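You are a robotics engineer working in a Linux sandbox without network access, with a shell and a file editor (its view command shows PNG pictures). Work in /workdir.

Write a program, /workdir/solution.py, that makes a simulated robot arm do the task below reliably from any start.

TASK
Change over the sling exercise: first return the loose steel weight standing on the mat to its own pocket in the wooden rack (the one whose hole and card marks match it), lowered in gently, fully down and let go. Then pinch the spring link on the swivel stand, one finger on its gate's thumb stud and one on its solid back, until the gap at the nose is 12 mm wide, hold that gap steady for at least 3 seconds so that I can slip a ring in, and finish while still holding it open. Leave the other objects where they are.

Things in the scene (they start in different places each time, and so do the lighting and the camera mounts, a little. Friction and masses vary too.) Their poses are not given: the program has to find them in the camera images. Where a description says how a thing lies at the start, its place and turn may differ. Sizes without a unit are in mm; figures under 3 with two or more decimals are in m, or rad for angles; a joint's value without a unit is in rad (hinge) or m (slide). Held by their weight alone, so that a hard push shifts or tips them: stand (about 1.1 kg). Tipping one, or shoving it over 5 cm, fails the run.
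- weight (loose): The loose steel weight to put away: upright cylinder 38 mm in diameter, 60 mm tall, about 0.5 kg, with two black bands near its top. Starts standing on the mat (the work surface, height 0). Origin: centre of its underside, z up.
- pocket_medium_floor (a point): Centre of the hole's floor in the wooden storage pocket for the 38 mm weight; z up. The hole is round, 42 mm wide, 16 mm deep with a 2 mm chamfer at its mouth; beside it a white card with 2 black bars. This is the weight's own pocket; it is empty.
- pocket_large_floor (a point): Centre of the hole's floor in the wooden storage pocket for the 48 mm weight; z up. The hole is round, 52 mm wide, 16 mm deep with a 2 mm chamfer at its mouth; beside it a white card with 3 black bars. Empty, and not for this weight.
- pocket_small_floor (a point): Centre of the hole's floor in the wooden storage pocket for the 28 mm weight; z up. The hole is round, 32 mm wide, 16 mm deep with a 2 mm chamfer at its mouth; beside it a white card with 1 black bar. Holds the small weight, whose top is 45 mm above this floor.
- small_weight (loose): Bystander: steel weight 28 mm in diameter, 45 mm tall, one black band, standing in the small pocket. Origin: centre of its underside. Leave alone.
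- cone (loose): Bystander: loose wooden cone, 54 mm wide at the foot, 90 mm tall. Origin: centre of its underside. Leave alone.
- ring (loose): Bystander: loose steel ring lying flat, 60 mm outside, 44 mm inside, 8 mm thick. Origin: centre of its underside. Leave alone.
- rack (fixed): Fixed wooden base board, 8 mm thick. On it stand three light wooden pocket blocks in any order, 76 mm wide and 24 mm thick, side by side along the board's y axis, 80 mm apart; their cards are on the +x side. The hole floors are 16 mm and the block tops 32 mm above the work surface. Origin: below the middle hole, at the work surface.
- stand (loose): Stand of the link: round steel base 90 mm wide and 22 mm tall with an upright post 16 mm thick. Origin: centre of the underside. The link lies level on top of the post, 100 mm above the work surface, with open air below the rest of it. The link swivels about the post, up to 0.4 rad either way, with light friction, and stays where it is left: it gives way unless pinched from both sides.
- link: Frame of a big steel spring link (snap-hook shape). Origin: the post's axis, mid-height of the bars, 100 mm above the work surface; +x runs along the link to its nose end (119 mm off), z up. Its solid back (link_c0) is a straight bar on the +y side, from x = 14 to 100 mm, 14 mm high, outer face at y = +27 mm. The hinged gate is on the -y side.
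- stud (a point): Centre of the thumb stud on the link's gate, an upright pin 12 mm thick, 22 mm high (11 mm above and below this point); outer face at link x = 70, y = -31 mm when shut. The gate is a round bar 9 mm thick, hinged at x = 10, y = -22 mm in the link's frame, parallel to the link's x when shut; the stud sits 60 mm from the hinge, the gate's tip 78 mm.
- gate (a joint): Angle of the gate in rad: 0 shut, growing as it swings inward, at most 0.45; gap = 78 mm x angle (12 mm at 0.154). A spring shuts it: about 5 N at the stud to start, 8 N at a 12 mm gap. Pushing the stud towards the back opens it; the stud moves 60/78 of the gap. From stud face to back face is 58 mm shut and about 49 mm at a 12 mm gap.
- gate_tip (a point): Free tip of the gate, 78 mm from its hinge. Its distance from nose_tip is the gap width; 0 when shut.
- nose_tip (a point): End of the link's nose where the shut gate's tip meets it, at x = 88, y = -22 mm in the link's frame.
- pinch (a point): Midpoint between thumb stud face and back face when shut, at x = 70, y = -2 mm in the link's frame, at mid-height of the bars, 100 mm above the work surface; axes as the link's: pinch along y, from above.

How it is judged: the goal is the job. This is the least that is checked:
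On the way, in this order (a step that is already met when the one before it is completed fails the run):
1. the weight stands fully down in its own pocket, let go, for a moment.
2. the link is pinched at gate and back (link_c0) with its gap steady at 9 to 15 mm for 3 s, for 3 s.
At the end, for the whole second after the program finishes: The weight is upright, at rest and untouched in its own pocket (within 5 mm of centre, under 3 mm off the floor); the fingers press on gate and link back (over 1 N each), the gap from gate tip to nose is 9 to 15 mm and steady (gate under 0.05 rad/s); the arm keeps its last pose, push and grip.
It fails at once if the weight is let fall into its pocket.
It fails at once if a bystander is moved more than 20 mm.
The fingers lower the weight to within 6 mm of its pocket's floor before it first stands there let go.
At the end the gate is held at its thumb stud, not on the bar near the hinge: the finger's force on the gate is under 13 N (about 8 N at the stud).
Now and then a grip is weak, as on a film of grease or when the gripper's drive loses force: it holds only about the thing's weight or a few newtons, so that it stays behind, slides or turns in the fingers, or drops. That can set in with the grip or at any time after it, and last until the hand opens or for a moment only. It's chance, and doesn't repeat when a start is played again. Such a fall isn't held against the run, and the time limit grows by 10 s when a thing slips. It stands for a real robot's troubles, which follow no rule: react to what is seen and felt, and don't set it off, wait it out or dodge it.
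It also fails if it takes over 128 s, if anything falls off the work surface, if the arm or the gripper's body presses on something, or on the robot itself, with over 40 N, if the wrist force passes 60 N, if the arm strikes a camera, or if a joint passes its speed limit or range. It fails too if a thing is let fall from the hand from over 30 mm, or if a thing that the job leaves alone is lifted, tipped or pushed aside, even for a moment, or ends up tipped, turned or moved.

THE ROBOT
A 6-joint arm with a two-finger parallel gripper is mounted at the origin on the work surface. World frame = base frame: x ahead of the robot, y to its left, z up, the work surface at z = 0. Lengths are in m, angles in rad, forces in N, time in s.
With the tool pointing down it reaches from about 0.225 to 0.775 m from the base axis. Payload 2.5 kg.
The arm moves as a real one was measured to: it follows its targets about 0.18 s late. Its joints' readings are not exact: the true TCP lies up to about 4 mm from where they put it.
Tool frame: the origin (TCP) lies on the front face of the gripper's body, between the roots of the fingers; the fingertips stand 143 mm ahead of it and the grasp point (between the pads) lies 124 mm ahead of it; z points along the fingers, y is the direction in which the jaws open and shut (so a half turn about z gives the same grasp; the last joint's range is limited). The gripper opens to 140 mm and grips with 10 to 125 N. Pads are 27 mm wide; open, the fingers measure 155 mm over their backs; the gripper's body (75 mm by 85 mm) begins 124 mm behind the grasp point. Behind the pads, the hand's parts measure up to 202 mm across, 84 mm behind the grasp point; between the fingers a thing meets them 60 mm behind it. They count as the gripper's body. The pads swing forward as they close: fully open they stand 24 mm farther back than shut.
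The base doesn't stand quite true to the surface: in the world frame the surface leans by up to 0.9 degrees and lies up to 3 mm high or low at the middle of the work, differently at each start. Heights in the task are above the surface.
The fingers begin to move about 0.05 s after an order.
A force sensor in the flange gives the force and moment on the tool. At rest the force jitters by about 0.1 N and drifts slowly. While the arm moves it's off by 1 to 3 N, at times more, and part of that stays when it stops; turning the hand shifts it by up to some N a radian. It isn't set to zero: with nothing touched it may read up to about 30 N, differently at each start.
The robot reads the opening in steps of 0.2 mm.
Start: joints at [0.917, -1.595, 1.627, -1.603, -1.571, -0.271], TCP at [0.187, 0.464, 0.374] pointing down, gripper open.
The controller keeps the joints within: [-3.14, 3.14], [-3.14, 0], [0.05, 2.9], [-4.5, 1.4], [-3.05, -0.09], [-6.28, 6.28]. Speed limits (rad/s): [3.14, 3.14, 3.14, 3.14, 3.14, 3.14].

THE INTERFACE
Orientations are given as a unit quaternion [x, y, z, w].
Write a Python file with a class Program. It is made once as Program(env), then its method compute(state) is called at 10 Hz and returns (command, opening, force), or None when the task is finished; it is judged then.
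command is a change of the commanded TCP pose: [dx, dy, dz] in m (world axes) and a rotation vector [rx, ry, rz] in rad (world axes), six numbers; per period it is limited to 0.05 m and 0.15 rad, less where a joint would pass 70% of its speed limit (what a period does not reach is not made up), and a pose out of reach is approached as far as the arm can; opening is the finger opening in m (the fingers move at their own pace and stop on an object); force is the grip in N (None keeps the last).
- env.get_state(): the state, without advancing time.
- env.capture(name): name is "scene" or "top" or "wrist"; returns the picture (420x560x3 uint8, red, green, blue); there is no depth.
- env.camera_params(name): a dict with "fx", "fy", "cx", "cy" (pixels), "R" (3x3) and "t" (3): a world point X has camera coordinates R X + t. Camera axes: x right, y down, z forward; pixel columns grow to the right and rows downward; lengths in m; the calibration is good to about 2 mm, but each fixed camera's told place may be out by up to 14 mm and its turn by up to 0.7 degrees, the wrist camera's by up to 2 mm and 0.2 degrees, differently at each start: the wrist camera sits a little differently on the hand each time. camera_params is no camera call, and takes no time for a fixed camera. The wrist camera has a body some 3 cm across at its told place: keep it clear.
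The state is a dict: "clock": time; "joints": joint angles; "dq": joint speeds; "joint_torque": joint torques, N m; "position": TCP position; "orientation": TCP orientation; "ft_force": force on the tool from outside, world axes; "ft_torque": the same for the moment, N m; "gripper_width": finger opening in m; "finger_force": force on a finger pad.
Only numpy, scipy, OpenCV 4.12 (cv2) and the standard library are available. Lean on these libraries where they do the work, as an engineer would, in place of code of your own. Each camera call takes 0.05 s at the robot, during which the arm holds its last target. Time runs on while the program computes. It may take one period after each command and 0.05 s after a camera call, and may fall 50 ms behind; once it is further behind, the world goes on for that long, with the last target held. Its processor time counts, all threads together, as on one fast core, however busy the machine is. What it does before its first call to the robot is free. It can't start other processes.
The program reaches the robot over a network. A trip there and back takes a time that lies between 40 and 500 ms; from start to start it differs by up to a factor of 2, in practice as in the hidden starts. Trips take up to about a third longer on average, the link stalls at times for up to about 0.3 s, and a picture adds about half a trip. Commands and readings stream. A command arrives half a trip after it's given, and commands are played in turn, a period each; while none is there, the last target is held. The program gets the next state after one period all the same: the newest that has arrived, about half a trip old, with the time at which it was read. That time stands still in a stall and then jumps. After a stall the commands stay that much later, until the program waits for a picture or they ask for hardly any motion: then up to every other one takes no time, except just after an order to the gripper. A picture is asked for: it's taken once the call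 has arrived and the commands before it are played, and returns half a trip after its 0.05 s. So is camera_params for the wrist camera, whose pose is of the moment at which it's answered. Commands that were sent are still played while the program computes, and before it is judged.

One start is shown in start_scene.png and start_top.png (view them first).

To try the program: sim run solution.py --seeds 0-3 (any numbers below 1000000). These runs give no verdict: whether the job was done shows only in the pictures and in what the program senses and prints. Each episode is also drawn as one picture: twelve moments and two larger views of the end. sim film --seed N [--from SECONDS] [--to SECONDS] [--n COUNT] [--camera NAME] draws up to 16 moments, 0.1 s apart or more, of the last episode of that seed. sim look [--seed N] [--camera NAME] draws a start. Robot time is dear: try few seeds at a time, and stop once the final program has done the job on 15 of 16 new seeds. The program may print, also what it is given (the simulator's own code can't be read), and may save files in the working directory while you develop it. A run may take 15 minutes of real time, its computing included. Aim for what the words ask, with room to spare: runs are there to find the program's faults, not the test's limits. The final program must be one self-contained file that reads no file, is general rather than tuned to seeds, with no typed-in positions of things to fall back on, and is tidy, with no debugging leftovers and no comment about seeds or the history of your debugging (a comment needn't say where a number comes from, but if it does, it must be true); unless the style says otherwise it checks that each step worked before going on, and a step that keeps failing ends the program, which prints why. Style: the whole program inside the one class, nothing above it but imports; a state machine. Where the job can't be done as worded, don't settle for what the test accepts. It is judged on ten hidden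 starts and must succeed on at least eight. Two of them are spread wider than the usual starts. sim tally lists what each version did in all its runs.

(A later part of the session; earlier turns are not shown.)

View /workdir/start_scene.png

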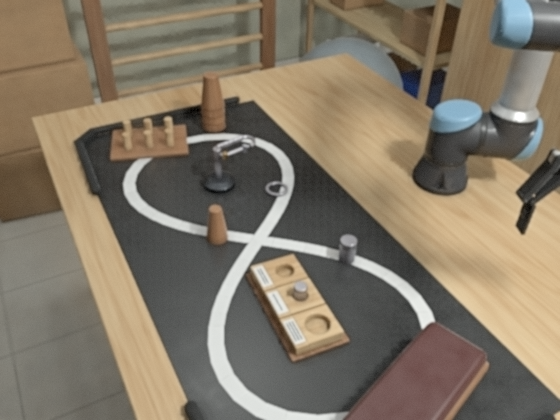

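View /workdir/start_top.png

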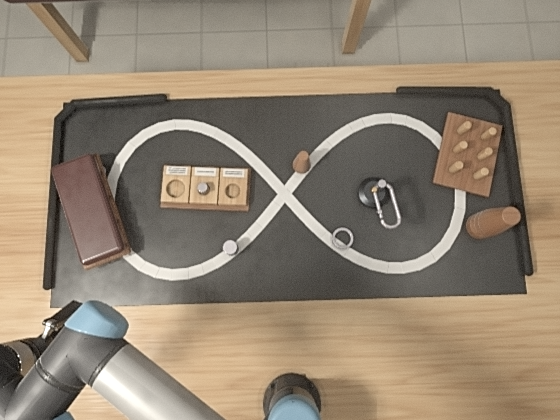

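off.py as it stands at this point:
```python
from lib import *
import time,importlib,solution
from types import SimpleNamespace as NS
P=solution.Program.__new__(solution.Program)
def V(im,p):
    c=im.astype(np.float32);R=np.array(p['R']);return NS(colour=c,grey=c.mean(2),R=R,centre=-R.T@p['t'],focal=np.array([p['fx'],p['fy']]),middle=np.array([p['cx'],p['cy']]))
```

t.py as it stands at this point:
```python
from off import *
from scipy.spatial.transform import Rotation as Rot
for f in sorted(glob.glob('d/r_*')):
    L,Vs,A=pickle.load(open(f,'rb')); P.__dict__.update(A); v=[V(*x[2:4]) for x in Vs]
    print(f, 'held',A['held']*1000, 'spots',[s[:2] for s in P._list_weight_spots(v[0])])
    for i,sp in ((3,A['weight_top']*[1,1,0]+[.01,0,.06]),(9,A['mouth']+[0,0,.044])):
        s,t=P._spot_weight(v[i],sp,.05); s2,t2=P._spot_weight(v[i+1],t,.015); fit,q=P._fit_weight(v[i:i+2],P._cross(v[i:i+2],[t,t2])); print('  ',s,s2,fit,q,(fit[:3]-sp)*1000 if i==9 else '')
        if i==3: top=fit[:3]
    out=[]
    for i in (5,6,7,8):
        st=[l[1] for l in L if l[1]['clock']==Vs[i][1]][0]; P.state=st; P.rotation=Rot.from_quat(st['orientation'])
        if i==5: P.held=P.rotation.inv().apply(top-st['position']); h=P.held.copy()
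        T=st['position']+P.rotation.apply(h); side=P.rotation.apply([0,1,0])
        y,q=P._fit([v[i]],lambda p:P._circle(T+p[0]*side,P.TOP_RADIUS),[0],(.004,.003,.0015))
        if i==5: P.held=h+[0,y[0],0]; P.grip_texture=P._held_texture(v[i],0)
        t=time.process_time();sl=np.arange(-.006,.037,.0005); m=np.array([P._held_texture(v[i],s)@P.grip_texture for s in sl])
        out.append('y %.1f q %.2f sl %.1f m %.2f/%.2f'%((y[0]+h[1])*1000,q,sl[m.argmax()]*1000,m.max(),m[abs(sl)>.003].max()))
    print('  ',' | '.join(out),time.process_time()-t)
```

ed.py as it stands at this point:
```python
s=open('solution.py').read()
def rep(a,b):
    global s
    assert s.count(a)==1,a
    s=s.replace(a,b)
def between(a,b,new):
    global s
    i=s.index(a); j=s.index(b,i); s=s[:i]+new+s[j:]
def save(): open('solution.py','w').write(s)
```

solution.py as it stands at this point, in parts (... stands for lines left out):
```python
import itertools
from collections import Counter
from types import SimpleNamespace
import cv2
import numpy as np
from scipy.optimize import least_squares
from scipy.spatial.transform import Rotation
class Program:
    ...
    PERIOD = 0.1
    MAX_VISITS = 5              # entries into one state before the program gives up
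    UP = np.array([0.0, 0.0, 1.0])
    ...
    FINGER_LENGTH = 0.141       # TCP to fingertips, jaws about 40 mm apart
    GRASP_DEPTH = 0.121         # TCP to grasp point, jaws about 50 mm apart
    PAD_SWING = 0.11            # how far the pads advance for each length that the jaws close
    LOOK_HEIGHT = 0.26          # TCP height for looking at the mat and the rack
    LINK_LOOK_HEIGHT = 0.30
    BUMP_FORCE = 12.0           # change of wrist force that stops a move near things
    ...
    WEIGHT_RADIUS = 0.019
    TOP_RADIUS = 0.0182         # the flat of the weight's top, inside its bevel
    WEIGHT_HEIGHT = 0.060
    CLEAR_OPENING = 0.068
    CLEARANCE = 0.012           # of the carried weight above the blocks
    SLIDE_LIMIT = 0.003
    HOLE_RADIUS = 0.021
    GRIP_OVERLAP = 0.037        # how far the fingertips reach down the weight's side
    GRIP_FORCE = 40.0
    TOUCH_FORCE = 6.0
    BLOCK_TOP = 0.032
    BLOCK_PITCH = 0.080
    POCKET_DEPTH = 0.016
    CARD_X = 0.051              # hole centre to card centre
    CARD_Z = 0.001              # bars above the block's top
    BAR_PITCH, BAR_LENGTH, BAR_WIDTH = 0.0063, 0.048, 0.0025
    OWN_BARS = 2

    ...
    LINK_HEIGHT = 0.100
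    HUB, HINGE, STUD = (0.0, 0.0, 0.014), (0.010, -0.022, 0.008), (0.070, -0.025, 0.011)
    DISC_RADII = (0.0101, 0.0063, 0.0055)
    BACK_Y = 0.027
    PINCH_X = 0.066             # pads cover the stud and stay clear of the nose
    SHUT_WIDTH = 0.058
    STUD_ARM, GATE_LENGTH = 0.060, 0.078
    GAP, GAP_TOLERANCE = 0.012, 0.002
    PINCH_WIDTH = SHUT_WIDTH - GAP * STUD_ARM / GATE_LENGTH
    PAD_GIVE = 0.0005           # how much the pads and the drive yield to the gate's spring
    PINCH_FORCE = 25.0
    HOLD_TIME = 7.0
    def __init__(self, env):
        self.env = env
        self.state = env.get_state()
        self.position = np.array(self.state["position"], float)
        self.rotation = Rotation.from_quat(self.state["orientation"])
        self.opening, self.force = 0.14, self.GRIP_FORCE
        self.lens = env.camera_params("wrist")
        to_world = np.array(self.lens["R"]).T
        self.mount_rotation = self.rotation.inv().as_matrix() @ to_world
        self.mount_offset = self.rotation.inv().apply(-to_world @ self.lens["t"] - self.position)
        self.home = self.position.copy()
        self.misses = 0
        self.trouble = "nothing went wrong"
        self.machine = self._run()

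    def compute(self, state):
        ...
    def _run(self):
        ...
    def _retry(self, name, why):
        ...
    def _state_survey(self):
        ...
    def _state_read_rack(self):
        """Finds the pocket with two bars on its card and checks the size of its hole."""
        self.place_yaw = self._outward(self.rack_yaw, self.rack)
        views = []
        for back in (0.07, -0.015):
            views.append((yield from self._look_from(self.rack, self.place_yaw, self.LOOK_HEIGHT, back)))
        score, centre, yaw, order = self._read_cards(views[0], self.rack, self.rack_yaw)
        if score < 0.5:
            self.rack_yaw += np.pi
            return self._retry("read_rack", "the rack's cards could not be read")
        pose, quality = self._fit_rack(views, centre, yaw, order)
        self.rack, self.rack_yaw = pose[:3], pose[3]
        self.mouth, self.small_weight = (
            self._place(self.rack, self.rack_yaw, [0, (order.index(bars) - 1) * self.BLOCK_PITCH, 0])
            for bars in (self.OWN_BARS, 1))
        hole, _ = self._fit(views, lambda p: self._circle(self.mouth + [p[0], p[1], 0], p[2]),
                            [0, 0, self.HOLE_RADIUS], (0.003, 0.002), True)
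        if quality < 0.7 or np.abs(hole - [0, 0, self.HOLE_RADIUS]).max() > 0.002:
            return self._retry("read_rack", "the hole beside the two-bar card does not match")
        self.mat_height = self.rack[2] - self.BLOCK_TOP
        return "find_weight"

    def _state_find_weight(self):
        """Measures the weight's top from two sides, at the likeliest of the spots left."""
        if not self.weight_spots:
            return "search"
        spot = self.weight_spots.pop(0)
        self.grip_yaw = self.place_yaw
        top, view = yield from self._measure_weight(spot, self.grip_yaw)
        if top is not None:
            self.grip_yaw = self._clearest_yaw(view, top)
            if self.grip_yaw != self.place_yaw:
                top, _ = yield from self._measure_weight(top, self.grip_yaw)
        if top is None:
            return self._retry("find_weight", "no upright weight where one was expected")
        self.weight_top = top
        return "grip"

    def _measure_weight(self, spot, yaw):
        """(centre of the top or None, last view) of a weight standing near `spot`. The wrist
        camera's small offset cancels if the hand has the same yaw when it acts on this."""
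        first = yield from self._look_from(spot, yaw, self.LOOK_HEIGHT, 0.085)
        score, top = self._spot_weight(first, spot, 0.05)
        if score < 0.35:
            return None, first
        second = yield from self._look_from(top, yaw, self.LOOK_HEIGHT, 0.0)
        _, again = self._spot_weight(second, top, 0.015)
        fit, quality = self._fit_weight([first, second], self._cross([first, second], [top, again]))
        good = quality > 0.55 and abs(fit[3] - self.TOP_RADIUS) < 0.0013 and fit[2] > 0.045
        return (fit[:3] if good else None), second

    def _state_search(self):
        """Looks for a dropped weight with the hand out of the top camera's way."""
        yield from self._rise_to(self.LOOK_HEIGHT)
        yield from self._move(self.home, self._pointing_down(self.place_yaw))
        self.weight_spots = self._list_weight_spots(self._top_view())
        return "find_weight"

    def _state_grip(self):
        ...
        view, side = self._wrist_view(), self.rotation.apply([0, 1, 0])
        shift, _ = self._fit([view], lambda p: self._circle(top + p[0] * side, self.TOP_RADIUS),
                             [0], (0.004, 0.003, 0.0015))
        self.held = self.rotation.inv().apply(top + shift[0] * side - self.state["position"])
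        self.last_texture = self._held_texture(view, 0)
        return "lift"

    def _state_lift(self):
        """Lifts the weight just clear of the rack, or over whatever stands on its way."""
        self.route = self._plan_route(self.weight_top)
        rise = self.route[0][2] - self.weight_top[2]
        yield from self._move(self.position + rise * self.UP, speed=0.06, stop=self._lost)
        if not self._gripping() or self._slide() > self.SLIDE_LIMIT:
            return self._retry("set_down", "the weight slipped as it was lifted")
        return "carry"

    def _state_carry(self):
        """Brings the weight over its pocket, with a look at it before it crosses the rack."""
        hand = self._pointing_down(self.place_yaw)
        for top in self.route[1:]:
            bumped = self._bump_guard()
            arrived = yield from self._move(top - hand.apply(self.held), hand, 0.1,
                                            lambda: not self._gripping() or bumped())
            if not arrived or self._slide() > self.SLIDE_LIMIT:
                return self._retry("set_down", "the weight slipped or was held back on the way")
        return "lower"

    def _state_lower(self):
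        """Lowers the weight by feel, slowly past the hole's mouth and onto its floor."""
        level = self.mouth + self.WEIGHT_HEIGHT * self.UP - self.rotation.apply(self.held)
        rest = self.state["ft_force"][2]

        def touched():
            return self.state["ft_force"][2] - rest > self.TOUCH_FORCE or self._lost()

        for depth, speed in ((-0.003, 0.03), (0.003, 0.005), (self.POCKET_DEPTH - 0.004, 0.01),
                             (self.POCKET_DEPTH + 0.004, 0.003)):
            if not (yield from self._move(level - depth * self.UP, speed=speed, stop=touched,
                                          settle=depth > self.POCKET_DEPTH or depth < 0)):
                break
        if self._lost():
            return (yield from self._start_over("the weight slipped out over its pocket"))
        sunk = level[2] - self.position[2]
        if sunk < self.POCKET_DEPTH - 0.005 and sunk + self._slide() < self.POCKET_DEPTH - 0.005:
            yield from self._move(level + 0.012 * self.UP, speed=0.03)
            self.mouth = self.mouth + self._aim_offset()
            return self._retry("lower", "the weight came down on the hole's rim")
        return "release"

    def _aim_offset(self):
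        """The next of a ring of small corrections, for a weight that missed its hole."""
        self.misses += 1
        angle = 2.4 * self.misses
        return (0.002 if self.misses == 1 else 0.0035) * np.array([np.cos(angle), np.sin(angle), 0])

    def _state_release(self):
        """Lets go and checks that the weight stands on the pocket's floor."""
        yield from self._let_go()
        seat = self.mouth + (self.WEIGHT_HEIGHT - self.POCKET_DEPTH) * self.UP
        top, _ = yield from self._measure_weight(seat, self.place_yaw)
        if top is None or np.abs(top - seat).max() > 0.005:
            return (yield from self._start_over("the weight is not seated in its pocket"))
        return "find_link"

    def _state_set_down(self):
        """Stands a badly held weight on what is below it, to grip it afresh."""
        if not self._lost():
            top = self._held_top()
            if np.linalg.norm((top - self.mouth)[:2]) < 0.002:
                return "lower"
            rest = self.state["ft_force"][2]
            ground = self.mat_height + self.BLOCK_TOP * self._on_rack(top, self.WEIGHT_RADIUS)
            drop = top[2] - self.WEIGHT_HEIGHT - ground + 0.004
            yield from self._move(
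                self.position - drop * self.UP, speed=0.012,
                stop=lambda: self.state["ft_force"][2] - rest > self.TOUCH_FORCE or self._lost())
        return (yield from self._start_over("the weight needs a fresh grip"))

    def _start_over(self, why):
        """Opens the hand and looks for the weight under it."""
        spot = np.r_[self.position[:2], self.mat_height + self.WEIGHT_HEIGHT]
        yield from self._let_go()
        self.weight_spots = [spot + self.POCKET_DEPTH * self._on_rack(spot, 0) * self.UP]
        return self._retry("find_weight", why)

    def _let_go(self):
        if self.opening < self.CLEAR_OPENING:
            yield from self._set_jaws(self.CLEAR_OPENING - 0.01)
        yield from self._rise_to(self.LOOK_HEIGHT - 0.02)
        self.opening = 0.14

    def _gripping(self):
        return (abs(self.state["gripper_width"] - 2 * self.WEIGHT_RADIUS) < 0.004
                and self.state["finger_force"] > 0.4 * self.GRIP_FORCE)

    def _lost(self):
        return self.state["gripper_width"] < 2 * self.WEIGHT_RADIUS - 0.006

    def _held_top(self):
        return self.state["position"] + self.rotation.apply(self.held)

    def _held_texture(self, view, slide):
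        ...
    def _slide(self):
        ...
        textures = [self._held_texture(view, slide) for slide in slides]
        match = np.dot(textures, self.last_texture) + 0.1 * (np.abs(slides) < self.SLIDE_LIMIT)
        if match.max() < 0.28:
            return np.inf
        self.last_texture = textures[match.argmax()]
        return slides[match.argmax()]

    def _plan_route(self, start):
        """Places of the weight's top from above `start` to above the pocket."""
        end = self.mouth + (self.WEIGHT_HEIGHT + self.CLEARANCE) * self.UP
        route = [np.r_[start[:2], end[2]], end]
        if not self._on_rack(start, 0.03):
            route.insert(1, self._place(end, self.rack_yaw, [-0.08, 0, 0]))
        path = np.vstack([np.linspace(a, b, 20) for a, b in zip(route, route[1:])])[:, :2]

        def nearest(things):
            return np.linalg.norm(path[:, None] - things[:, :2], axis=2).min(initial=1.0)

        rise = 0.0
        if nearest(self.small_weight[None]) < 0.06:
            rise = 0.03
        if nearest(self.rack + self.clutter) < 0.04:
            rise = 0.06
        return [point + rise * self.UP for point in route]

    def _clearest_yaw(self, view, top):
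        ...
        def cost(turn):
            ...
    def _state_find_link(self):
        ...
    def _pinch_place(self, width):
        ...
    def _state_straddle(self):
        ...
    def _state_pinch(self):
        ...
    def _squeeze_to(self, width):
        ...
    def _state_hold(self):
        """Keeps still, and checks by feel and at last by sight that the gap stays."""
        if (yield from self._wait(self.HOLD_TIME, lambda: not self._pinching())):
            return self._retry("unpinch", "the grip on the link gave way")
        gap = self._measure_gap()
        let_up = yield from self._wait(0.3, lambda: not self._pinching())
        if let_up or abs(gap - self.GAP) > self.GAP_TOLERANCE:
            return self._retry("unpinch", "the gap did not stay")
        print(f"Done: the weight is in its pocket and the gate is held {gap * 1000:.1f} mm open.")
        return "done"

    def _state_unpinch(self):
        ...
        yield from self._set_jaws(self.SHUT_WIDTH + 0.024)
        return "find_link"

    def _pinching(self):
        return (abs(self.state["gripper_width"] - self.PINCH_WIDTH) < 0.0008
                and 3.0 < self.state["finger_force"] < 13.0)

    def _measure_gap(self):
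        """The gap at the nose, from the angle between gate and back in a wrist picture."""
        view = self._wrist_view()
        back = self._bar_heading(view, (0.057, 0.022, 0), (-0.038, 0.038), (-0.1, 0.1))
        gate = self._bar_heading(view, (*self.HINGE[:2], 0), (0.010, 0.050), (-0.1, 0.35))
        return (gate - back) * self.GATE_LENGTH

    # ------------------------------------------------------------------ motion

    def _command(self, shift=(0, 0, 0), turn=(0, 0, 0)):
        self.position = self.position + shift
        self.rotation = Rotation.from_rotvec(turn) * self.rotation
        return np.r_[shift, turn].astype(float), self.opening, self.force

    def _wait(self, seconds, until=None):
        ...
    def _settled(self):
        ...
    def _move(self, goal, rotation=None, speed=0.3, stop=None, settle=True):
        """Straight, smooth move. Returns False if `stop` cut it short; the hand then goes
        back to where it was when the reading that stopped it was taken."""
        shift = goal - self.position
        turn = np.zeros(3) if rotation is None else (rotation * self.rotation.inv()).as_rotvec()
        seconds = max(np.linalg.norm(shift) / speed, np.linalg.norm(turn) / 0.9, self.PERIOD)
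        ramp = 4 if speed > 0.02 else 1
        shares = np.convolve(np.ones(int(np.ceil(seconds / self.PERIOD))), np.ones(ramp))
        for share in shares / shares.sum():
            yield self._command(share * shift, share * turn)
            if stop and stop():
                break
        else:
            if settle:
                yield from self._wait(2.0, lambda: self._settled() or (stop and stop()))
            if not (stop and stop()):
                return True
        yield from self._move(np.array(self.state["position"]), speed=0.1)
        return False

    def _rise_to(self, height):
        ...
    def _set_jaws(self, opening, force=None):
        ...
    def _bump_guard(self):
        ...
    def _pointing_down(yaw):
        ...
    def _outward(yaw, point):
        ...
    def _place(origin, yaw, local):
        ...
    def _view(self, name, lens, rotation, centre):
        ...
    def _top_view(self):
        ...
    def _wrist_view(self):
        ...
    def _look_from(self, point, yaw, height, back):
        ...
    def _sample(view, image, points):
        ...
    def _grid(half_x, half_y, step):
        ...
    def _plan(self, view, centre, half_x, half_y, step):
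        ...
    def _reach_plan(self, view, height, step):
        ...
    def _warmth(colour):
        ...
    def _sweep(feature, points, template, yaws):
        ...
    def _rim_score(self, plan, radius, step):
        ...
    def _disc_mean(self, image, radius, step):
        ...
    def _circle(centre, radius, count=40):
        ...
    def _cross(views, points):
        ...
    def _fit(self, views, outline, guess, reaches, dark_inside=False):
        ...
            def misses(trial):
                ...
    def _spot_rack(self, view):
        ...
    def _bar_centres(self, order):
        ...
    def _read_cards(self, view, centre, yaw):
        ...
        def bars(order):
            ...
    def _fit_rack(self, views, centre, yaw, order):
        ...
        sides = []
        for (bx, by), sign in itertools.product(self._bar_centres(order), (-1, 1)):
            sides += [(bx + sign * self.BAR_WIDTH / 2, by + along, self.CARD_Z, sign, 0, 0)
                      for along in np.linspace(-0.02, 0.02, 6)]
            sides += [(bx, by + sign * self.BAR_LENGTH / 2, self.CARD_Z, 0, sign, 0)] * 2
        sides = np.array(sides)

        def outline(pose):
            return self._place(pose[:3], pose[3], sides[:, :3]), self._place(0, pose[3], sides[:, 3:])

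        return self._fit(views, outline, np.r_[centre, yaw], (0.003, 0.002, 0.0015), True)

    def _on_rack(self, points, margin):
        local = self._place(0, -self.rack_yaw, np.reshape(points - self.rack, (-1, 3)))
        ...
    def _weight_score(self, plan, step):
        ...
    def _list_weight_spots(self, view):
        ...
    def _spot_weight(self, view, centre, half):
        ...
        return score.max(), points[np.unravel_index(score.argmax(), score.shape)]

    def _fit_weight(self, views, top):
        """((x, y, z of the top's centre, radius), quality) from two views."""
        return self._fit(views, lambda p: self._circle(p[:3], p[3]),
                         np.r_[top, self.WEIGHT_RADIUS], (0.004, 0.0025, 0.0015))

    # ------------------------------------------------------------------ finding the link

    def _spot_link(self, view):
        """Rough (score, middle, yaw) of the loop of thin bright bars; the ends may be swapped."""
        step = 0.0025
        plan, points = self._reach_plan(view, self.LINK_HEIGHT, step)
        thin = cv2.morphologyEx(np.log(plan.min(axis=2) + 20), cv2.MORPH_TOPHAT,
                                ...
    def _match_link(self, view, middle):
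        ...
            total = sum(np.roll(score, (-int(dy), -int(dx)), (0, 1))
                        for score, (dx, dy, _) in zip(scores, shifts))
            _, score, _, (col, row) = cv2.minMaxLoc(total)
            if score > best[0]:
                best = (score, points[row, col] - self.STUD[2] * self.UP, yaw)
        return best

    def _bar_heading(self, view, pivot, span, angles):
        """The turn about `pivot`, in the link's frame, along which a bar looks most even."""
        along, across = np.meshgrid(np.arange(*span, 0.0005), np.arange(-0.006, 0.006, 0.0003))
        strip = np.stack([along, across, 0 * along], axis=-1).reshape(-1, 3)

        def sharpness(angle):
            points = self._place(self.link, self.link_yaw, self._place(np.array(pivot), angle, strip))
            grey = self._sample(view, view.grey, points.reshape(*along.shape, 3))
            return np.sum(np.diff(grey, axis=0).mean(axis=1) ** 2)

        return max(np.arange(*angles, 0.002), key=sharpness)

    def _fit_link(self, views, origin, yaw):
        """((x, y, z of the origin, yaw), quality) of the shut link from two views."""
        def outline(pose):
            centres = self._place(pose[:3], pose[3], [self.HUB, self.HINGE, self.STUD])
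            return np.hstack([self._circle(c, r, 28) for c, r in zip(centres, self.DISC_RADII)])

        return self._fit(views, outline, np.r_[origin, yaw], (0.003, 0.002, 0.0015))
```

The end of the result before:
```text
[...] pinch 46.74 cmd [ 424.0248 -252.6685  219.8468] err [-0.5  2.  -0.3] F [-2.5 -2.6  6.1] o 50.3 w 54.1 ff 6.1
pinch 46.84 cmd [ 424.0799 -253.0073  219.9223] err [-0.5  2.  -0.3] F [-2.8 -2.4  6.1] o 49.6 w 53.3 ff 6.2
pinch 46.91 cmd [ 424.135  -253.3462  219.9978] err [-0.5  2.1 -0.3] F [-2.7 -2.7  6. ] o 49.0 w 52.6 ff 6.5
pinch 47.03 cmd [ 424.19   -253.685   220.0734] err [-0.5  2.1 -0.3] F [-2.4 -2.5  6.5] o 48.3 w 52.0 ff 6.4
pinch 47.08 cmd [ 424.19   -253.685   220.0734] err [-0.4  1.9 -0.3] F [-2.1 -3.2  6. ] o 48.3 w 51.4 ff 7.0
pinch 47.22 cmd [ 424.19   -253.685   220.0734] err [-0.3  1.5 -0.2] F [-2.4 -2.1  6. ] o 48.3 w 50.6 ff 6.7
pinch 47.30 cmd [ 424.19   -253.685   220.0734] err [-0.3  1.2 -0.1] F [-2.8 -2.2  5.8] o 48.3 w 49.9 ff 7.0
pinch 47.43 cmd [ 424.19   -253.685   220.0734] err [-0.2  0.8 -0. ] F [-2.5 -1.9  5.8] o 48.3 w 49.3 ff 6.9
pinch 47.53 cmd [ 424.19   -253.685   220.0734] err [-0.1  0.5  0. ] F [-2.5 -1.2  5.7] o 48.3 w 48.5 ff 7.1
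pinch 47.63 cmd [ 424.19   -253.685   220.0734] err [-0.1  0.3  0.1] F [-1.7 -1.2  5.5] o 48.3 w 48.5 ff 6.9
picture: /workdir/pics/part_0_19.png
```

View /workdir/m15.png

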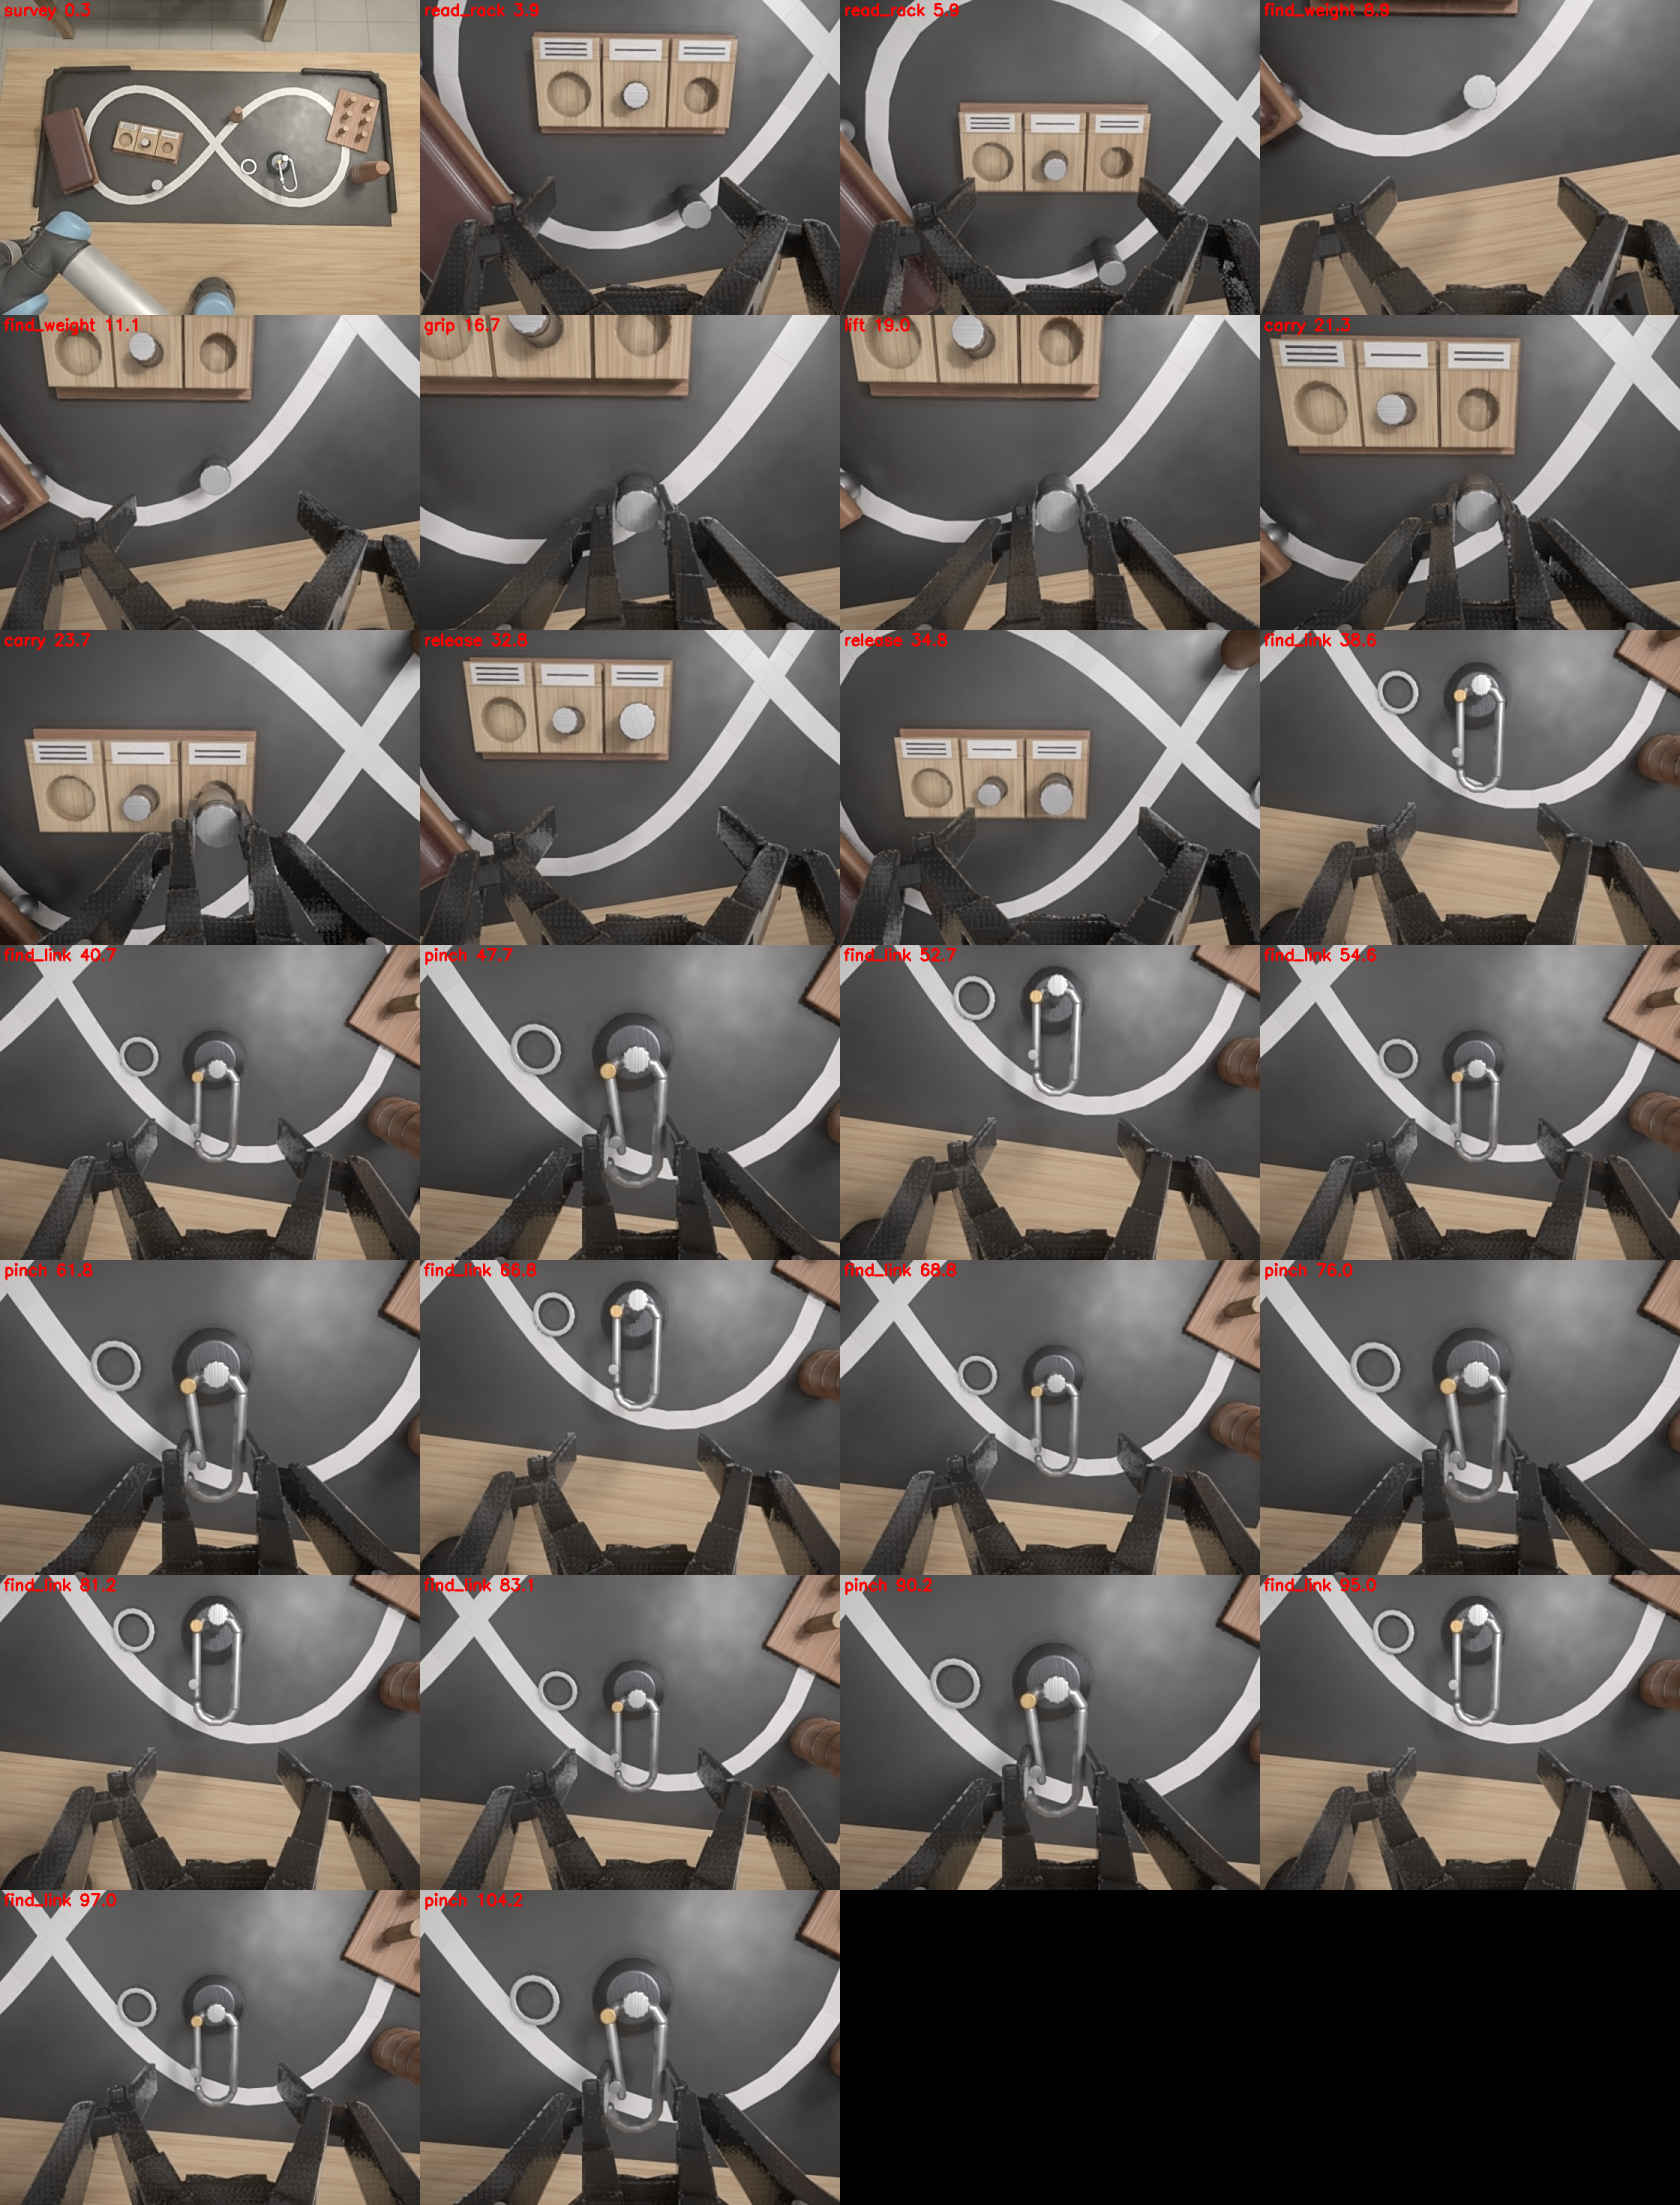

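```bash
cd /workdir; cat > t.py <<'E'
from off import *
def head(view,pivot,span,angles,mode):
    along, across = np.meshgrid(np.arange(*span, 0.0005), np.arange(-0.006, 0.006, 0.0003))
    strip = np.stack([along, across, 0 * along], axis=-1).reshape(-1, 3)
    def sh(angle):
        points = P._place(P.link, P.link_yaw, P._place(np.array(pivot), angle, strip))
        d=np.diff(np.log(P._sample(view, view.grey, points.reshape(*along.shape, 3))+20),axis=0)
        if mode: d=np.tanh(d/.03)
        return np.sum(d.mean(axis=1) ** 2)
    return max(np.arange(*angles, 0.002), key=sh)*78
for f in sorted(glob.glob('d/r_*')):
    L,Vs,A=pickle.load(open(f,'rb')); P.__dict__.update(A); v=[V(*x[2:4]) for x in Vs]
    o=''
    for i,x in enumerate(Vs[:-1]):
        if x[0] in('release','find_weight') and Vs[i+1][0]==x[0] and Vs[i-1][0]!=x[0] :
            sp=A['mouth']+[0,0,.044] if i>4 else np.r_[Vs[4][4][:2],.06]
            s,t=P._spot_weight(v[i],sp,.05); s2,t2=P._spot_weight(v[i+1],t,.015); c=P._cross(v[i:i+2],[t,t2])
            R=[P._fit(v[i:i+2],lambda p:P._circle(p,.0181),c+[0,0,dz],(.003,.002,.0015)) for dz in (-.008,0,.008)]
            o+=' | '+' '.join('%.1f(%.2f)'%((r[0][2]-sp[2])*1000,r[1]) for r in R)
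    p=[i for i,x in enumerate(Vs) if x[0] in('pinch','hold')]
    if p:
        w=v[p[-1]]
        def ol(p):
            stud=P._place(np.array(P.HINGE),p[3],np.subtract(P.STUD,P.HINGE)); cs=P._place(np.r_[p[:2],P.link[2]],p[2],[P.HUB,P.HINGE,stud])
            return np.hstack([P._circle(c,r,28) for c,r in zip(cs,P.DISC_RADII)])
        r,q=P._fit([w],ol,np.r_[P.link[:2],P.link_yaw,.15],(.004,.0025,.0015))
        o+='  || '+' '.join('b %.1f g %.1f ='%(b,g)+' %.1f;'%(g-b) for m in (0,1) for b,g in [(head(w,(.057,.022,0),(-.038,.038),(-.1,.1),m),head(w,(.01,-.022,0),(.01,.05),(-.1,.35),m))])+' disc %.1f yaw %.1f q %.2f'%(r[3]*78,(r[2]-P.link_yaw)*78,q)
    print(f[4:14],o)
E
python3 t.py
```

```text
4722578887  | 6.6(0.93) 6.6(0.93) 6.6(0.94) | -2.8(0.90) -2.8(0.93) 0.1(0.91)  || b -0.2 g 11.5 = 11.7; b -0.2 g 11.7 = 11.9; disc 12.8 yaw -0.3 q 0.90
4848264513  | 3.9(0.99) 3.9(0.99) 4.0(0.97) | -0.2(0.91) -0.1(0.96) 0.1(0.93)  || b -0.8 g 10.8 = 11.5; b -0.8 g 11.1 = 11.9; disc 13.1 yaw -1.8 q 0.87
4848309122  | 2.2(0.89) 2.2(0.90) 2.2(0.90) | -0.7(0.80) 0.8(0.85) 2.3(0.86)  || b -0.9 g 10.9 = 11.9; b -1.1 g 11.4 = 12.5; disc 12.2 yaw -0.5 q 0.87
4848406043  | 5.5(0.99) 5.5(0.97) 5.5(0.97) | 2.9(0.81) 2.9(0.81) 2.4(0.84) | 4.0(0.79) 4.0(0.79) 4.0(0.80) | -2.5(0.03) -1.9(0.11) 157.1(0.09)
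4848562084  | 5.5(0.86) 5.9(0.84) 5.5(0.85) | 1.1(0.97) 1.0(0.99) 2.3(0.94)  || b -0.2 g 10.6 = 10.8; b -0.2 g 10.1 = 10.3; disc 12.8 yaw -1.3 q 0.92
4884223071  | 1.0(0.94) 1.0(0.95) 1.1(0.94) | -0.1(0.90) 0.1(0.90) 2.9(0.93)  || b -0.9 g 10.5 = 11.4; b -0.9 g 9.8 = 10.8; disc 11.9 yaw -0.7 q 0.92
4890907124  | 6.5(0.97) 6.6(0.99) 6.6(0.99) | 1.0(0.97) 1.1(0.97) 1.2(0.97)  || b -0.6 g 10.5 = 11.1; b -0.8 g 10.3 = 11.1; disc 12.3 yaw -1.1 q 0.98
4893628601  | 5.2(0.95) 5.3(0.94) 5.4(0.96) | 0.3(0.88) 0.4(0.85) 0.8(0.88)  || b -0.6 g 10.6 = 11.2; b -0.8 g 10.9 = 11.7; disc 13.8 yaw -2.7 q 0.92
4899523908  | 3.6(0.96) 3.6(0.96) 3.5(0.96) | -1.2(0.95) -1.2(0.96) -1.2(0.99)  || b -0.9 g 8.9 = 9.8; b -1.2 g 8.7 = 10.0; disc 13.4 yaw -2.2 q 0.96
5040751363  | 4.1(0.96) 4.1(0.96) 4.2(0.96) | -0.7(0.94) -0.2(0.99) -0.1(0.97)  || b -0.6 g 11.7 = 12.3; b -0.6 g 12.0 = 12.6; disc 12.4 yaw -1.0 q 0.98
5040765101  | 5.2(0.80) 5.2(0.84) 5.1(0.82) | 0.4(0.90) 0.4(0.90) 0.6(0.93)  || b -0.5 g 10.5 = 10.9; b -0.6 g 10.6 = 11.2; disc 12.8 yaw -1.4 q 0.88
5040788224  | -0.1(0.94) -0.1(0.93) -0.1(0.94) | 0.7(0.93) 0.8(0.93) 1.5(0.97)  || b -0.5 g 10.8 = 11.2; b -0.6 g 10.9 = 11.5; disc 12.7 yaw -1.0 q 0.92
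5040858695  | 3.4(0.99) 3.5(0.99) 3.5(0.99) | -0.4(0.95) -0.4(0.95) -0.3(0.95)  || b -0.9 g 10.6 = 11.5; b -1.1 g 10.6 = 11.7; disc 12.0 yaw -0.9 q 0.93
5082240231  | 4.7(0.84) 4.9(0.82) 4.9(0.84) | -2.0(0.94) -2.0(0.94) -1.8(0.96) | -1.1(0.97) -1.2(0.96) -1.3(1.00) | -1.7(0.96) -1.7(0.96) -1.0(0.95)  || b -0.6 g 10.0 = 10.6; b -0.8 g 10.3 = 11.1; disc 11.5 yaw -0.4 q 0.96
5086217882  | 3.9(0.91) 3.9(0.91) 3.9(0.91) | -2.5(0.96) -2.3(0.91) -1.0(0.90)  || b -1.2 g 10.9 = 12.2; b -1.2 g 11.1 = 12.3; disc 13.5 yaw -2.4 q 0.92
5088313146  | 4.2(0.94) 4.2(0.94) 4.2(0.94) | -2.1(0.97) -2.0(0.97) -2.0(0.99)  || b -4.2 g 10.5 = 14.7; b -4.1 g 10.9 = 15.0; disc 12.7 yaw -1.5 q 0.95
5089718247  | 6.4(0.79) 6.5(0.79) 6.5(0.79) | -1.8(0.90) -1.8(0.91) 11.2(0.51)  || b -0.3 g 11.1 = 11.4; b -0.5 g 10.3 = 10.8; disc 12.9 yaw -1.1 q 0.90
5133054621  | 5.3(0.91) 5.3(0.91) 5.3(0.91) | 1.6(0.94) 2.3(0.90) 3.4(0.89)  || b -0.2 g 10.8 = 10.9; b -0.3 g 10.6 = 10.9; disc 12.0 yaw -0.3 q 0.93
5138491399  | 6.4(0.86) 6.5(0.82) 6.4(0.86) | -0.6(0.97) -0.6(0.99) -0.6(0.96)  || b -0.8 g 11.1 = 11.9; b -0.8 g 11.4 = 12.2; disc 12.1 yaw -0.7 q 0.90
5150540866  | 3.5(0.94) 3.4(0.94) 3.5(0.94)
5158372547  | 5.9(0.90) 5.9(0.93) 7.0(0.91) | -1.7(0.93) -1.6(0.93) -1.6(0.94)  || b -0.6 g 10.0 = 10.6; b -0.6 g 10.5 = 11.1; disc 12.2 yaw -0.9 q 0.95
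```

```bash
cd /workdir; python3 - <<'E'
from ed import *
between("    def _measure_gap","    # ------------------------------------------------------------------ motion",'''    def _measure_gap(self):
        """The gap at the nose from the stud's place in a wrist picture; nan if it isn't seen.
        Hub and hinge alone give a rough heading, so it is averaged with the one found before."""
        (_, _, yaw, gate), quality = self._fit(
            [self._wrist_view()], lambda p: self._link_outline(np.r_[p[:2], self.link[2]], *p[2:]),
            np.r_[self.link[:2], self.link_yaw, self.GAP / self.GATE_LENGTH], (0.004, 0.0025, 0.0015))
        return (gate + (yaw - self.link_yaw) / 2) * self.GATE_LENGTH if quality > 0.7 else np.nan

''')
rep("if let_up or abs(gap - self.GAP) > self.GAP_TOLERANCE:","if let_up or not abs(gap - self.GAP) < self.GAP_TOLERANCE:")
between("    def _bar_heading","    def _fit_link",'''    def _link_outline(self, origin, yaw, gate=0.0):
        stud = self._place(np.array(self.HINGE), gate, np.subtract(self.STUD, self.HINGE))
        centres = self._place(origin, yaw, [self.HUB, self.HINGE, stud])
        return np.hstack([self._circle(c, r, 28) for c, r in zip(centres, self.DISC_RADII)])

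''')
between("        def outline(pose):\n            centres","(0.003, 0.002, 0.0015))",'''        return self._fit(views, lambda p: self._link_outline(p[:3], p[3]), np.r_[origin, yaw],
                         ''')
between('''        """((x, y, z of the top's centre''',"    # ------------------------------------------------------------------ finding the link",'''        """(centre of the top, quality) from two views. The black bands can draw the fit
        away, so it is started from two heights."""
        return max((self._fit(views, lambda p: self._circle(p, self.TOP_RADIUS),
                              top - drop * self.UP, (0.003, 0.002, 0.0015)) for drop in (0, 0.008)),
                   key=lambda fit: fit[1])

''')
between("        fit, quality = self._fit_weight","    def _state_search",'''        top, quality = self._fit_weight([first, second], self._cross([first, second], [top, again]))
        upright = quality > 0.6 and abs(top[2] - self.mat_height - 0.076) < 0.026
        return (top if upright else None), second

''')
rep("abs(top[2] - self.mat_height - 0.076) < 0.026","-0.01 < top[2] - self.WEIGHT_HEIGHT - self.mat_height < 0.04")
rep("GRIP_FORCE = 40.0","GRIP_FORCE = 20.0")
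rep("    TOUCH_FORCE = 6.0\n","    TOUCH_FORCE = 6.0\n    LEAD = 0.002                # how far the target may run below the last reading when feeling\n")
between("    def _state_lift","    def _state_release",'''    def _state_lift(self):
        """Lifts the weight just clear of the rack, or over whatever stands on its way."""
        self.route = self._plan_route(self.weight_top)
        rise = self.route[0][2] - self.weight_top[2]
        yield from self._move(self.position + rise * self.UP, speed=0.06, stop=self._lost)
        if not self._held_well():
            return self._retry("set_down", "the weight slipped as it was lifted")
        return "carry"

    def _state_carry(self):
        """Brings the weight over its pocket, with a look at it before it crosses the rack.
        Over the rack the pocket is the nearest safe place, so a weak grip carries on there."""
        hand = self._pointing_down(self.place_yaw)
        for top in self.route[1:-1]:
            bumped = self._bump_guard()
            arrived = yield from self._move(top - hand.apply(self.held), hand, 0.1,
                                            lambda: not self._gripping() or bumped())
            if not (self._held_well() and arrived):
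                return self._retry("set_down", "the weight slipped or was held back on the way")
        bumped = self._bump_guard()
        if not (yield from self._move(self.route[-1] - hand.apply(self.held), hand, 0.07,
                                      lambda: self._lost() or bumped())):
            return self._retry("set_down", "the weight slipped or was held back over the rack")
        return "lower"

    def _state_lower(self):
        """Lowers the weight by feel until it rests, and checks that this is on the floor."""
        level = self.mouth + self.WEIGHT_HEIGHT * self.UP - self.rotation.apply(self.held)
        yield from self._feel_down(level[2] + min(self._slide(), self.CLEARANCE) + 0.004,
                                   level[2] - self.POCKET_DEPTH - 0.004)
        if self._lost():
            return (yield from self._start_over("the weight slipped out over its pocket"))
        short = self.position[2] - (level[2] - self.POCKET_DEPTH)
        if short < 0.005 or short - self._slide() < 0.005:
            return "release"
        yield from self._move(self.position + self.CLEARANCE * self.UP, speed=0.03)
        self.remeasure_rack = True
        return self._retry("set_down", "the weight came down on the hole's rim")

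''')
between("    def _state_set_down","    def _start_over",'''    def _state_set_down(self):
        """Stands a badly held weight on the mat, to grip it afresh."""
        if not self._lost() and self._on_rack(self._held_top(), 0.03):
            shift = self._waypoint() - self._held_top()
            yield from self._move(self.position + shift * [1, 1, 0], speed=0.05, stop=self._lost)
        if not self._lost():
            landing = self.position[2] - (self._held_top()[2] - self.WEIGHT_HEIGHT - self.mat_height)
            yield from self._feel_down(landing + min(self._slide(), self.GRIP_OVERLAP) + 0.007,
                                       landing - 0.008)
        return (yield from self._start_over(self.trouble))

    def _feel_down(self, clear, lowest):
        """Goes down quickly to TCP height `clear`, then by feel until the weight rests. The
        target stays near the last reading, which bounds the push however late that is."""
        rest = self.state["ft_force"][2]

        def touched():
            return self.state["ft_force"][2] - rest > self.TOUCH_FORCE or self._lost()

        if clear < self.position[2] - 0.002:
            if not (yield from self._move(np.r_[self.position[:2], clear], speed=0.03, stop=touched)):
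                return
        for _ in range(round(20 / self.PERIOD)):
            if touched() or self.state["position"][2] < lowest:
                break
            room = self.position[2] - (self.state["position"][2] - self.LEAD)
            yield self._command(-np.clip(room, 0, 0.0006) * self.UP)
        yield from self._move(np.r_[self.position[:2], self.state["position"][2]], speed=0.02)

''')
rep('''        return self._retry("find_weight", why)
''','''        return self._retry("read_rack" if self.remeasure_rack else "find_weight", why)
''')
rep("        self.misses = 0\n","        self.remeasure_rack = False\n")
rep("        self.mat_height = self.rack[2] - self.BLOCK_TOP\n","        self.mat_height = self.rack[2] - self.BLOCK_TOP\n        self.remeasure_rack = False\n")
rep("    def _lost(self):",'''    def _held_well(self):
        return self._gripping() and abs(self._slide()) < self.SLIDE_LIMIT

    def _lost(self):''')
rep("self._place(end, self.rack_yaw, [-0.08, 0, 0]))","np.r_[self._waypoint()[:2], end[2]])")
rep("    def _plan_route",'''    def _waypoint(self):
        """A place over the mat in front of the pocket, on the side away from the cards."""
        return self._place(self.mouth, self.rack_yaw, [-0.08, 0, 0])

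    def _plan_route''')
rep('''            if settle:
                yield from self._wait(2.0, lambda: self._settled() or (stop and stop()))
''','''            if settle and not (yield from self._wait(3.0, lambda: self._settled() or (stop and stop()))):
                self.position = np.array(self.state["position"])  # the goal was out of reach
''')
rep('"no upright weight where one was expected"','"no upright weight was seen; it may have tipped over"')
save()
E
cat > t.py <<'E'
from off import *
Vw=[]
for f in sorted(glob.glob('d/r_*')):
    L,Vs,A=pickle.load(open(f,'rb')); Vw.append(V(*Vs[0][2:4])); p=Vs[0][3]
for s in range(15,39): Vw.append(V(cv2.imread(f'pics/look_{s}.png')[...,::-1],p))
for v in Vw:
    rs,P.rack,P.rack_yaw=P._spot_rack(v); ls,P.link_middle,_=P._spot_link(v)
    plan,pts=P._reach_plan(v,.06,.002); sc=P._weight_score(plan,.002)
    sp=P._list_weight_spots(v); print('%.2f %.2f'%(rs,ls),[(s[:2].round(2).tolist(),round(float(sc[(pts==s).all(2)][0]),2)) for s in sp])
E
python3 t.py
```

```text
0.84 0.84 [([0.46, 0.11], 0.64), ([0.22, 0.51], 0.45), ([0.53, -0.47], 0.4)]
0.86 0.82 [([0.45, 0.19], 0.88), ([0.51, -0.45], 0.36), ([0.66, -0.09], 0.33)]
0.87 0.80 [([0.48, 0.07], 0.73), ([0.53, -0.48], 0.43), ([0.68, -0.12], 0.42)]
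0.85 0.78 [([0.5, 0.18], 0.89), ([0.54, -0.47], 0.43), ([0.23, 0.45], 0.39)]
0.85 0.76 [([0.41, 0.12], 0.63), ([0.51, -0.47], 0.37), ([0.2, 0.45], 0.34)]
0.87 0.81 [([0.41, 0.15], 0.62), ([0.22, 0.49], 0.38), ([0.24, 0.56], 0.38)]
0.84 0.80 [([0.48, -0.05], 0.58), ([0.53, -0.48], 0.4), ([0.43, -0.11], 0.34)]
0.88 0.78 [([0.49, -0.0], 0.74), ([0.52, -0.47], 0.43), ([0.61, -0.06], 0.42)]
0.83 0.78 [([0.49, 0.0], 0.84), ([0.48, 0.05], 0.39), ([0.68, -0.12], 0.37)]
0.85 0.82 [([0.42, 0.23], 0.81), ([0.6, -0.04], 0.36), ([0.67, -0.1], 0.35)]
0.84 0.78 [([0.4, 0.19], 0.76), ([0.52, -0.47], 0.38), ([0.4, 0.14], 0.31)]
0.83 0.72 [([0.41, 0.08], 0.67), ([0.51, -0.47], 0.41), ([0.61, -0.06], 0.36)]
0.85 0.84 [([0.5, 0.15], 0.83), ([0.23, 0.48], 0.47), ([0.54, -0.47], 0.4)]
0.87 0.80 [([0.47, 0.06], 0.64), ([0.54, -0.46], 0.42), ([0.61, 0.05], 0.33)]
0.87 0.74 [([0.42, 0.1], 0.74), ([0.53, -0.46], 0.46), ([0.45, -0.08], 0.36)]
0.84 0.72 [([0.4, 0.21], 0.94), ([0.52, -0.46], 0.41), ([0.24, 0.57], 0.35)]
0.85 0.65 [([0.46, 0.11], 0.76), ([0.52, -0.49], 0.36), ([0.65, -0.11], 0.34)]
0.86 0.82 [([0.38, 0.16], 0.56), ([0.51, -0.45], 0.39), ([0.49, 0.05], 0.34)]
0.87 0.76 [([0.42, 0.14], 0.6), ([0.22, 0.47], 0.37), ([0.52, -0.46], 0.36)]
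0.86 0.72 [([0.44, 0.16], 0.88), ([0.63, -0.05], 0.41), ([0.54, -0.45], 0.35)]
0.84 0.78 [([0.48, 0.04], 0.7), ([0.62, -0.07], 0.36), ([0.2, 0.41], 0.35)]
0.85 0.80 [([0.41, 0.2], 0.81), ([0.59, -0.06], 0.37), ([0.69, -0.45], 0.36)]
0.88 0.79 [([0.45, 0.02], 0.65), ([0.53, -0.51], 0.43), ([0.44, 0.56], 0.34)]
0.86 0.73 [([0.43, 0.07], 0.74), ([0.53, -0.5], 0.48), ([0.23, 0.55], 0.36)]
0.86 0.71 [([0.4, 0.17], 0.93), ([0.52, -0.52], 0.44), ([0.25, 0.52], 0.35)]
0.86 0.65 [([0.44, 0.08], 0.75), ([0.52, -0.53], 0.42), ([0.69, -0.47], 0.35)]
0.85 0.79 [([0.39, 0.11], 0.58), ([0.52, -0.53], 0.44), ([0.69, -0.48], 0.35)]
0.87 0.76 [([0.42, 0.1], 0.62), ([0.53, -0.53], 0.43), ([0.24, 0.43], 0.4)]
0.86 0.71 [([0.41, 0.14], 0.89), ([0.6, -0.07], 0.4), ([0.51, -0.5], 0.39)]
0.84 0.79 [([0.48, 0.04], 0.7), ([0.62, -0.07], 0.35), ([0.2, 0.41], 0.35)]
0.88 0.81 [([0.48, 0.09], 0.92), ([0.6, -0.06], 0.48), ([0.51, -0.49], 0.42)]
0.88 0.77 [([0.45, 0.08], 0.92), ([0.53, -0.54], 0.44), ([0.4, 0.09], 0.41)]
0.86 0.72 [([0.51, 0.07], 0.91), ([0.52, -0.51], 0.47), ([0.71, -0.4], 0.36)]
0.86 0.80 [([0.4, 0.13], 0.88), ([0.5, -0.53], 0.44), ([0.66, -0.16], 0.41)]
0.86 0.72 [([0.45, 0.09], 0.75), ([0.55, -0.51], 0.45), ([0.48, 0.04], 0.33)]
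0.85 0.76 [([0.4, 0.19], 0.87), ([0.51, -0.51], 0.42), ([0.57, -0.05], 0.36)]
0.88 0.80 [([0.46, -0.04], 0.87), ([0.53, -0.52], 0.44), ([0.41, -0.16], 0.41)]
0.86 0.74 [([0.42, 0.03], 0.66), ([0.5, -0.53], 0.44), ([0.71, -0.48], 0.34)]
0.86 0.79 [([0.48, -0.0], 0.65), ([0.53, -0.54], 0.43), ([0.64, -0.13], 0.42)]
0.85 0.72 [([0.44, -0.01], 0.84), ([0.52, -0.52], 0.4), ([0.7, -0.45], 0.37)]
0.86 0.79 [([0.35, 0.13], 0.65), ([0.56, -0.48], 0.43), ([0.39, -0.17], 0.33)]
0.84 0.76 [([0.51, -0.1], 0.82), ([0.55, -0.51], 0.43), ([0.22, 0.55], 0.36)]
0.83 0.75 [([0.43, 0.06], 0.72), ([0.53, -0.54], 0.42), ([0.71, -0.49], 0.35)]
0.84 0.71 [([0.41, 0.11], 0.65), ([0.39, -0.15], 0.46), ([0.5, -0.5], 0.43)]
0.83 0.69 [([0.46, -0.0], 0.7), ([0.52, -0.53], 0.43), ([0.38, -0.18], 0.38)]
```

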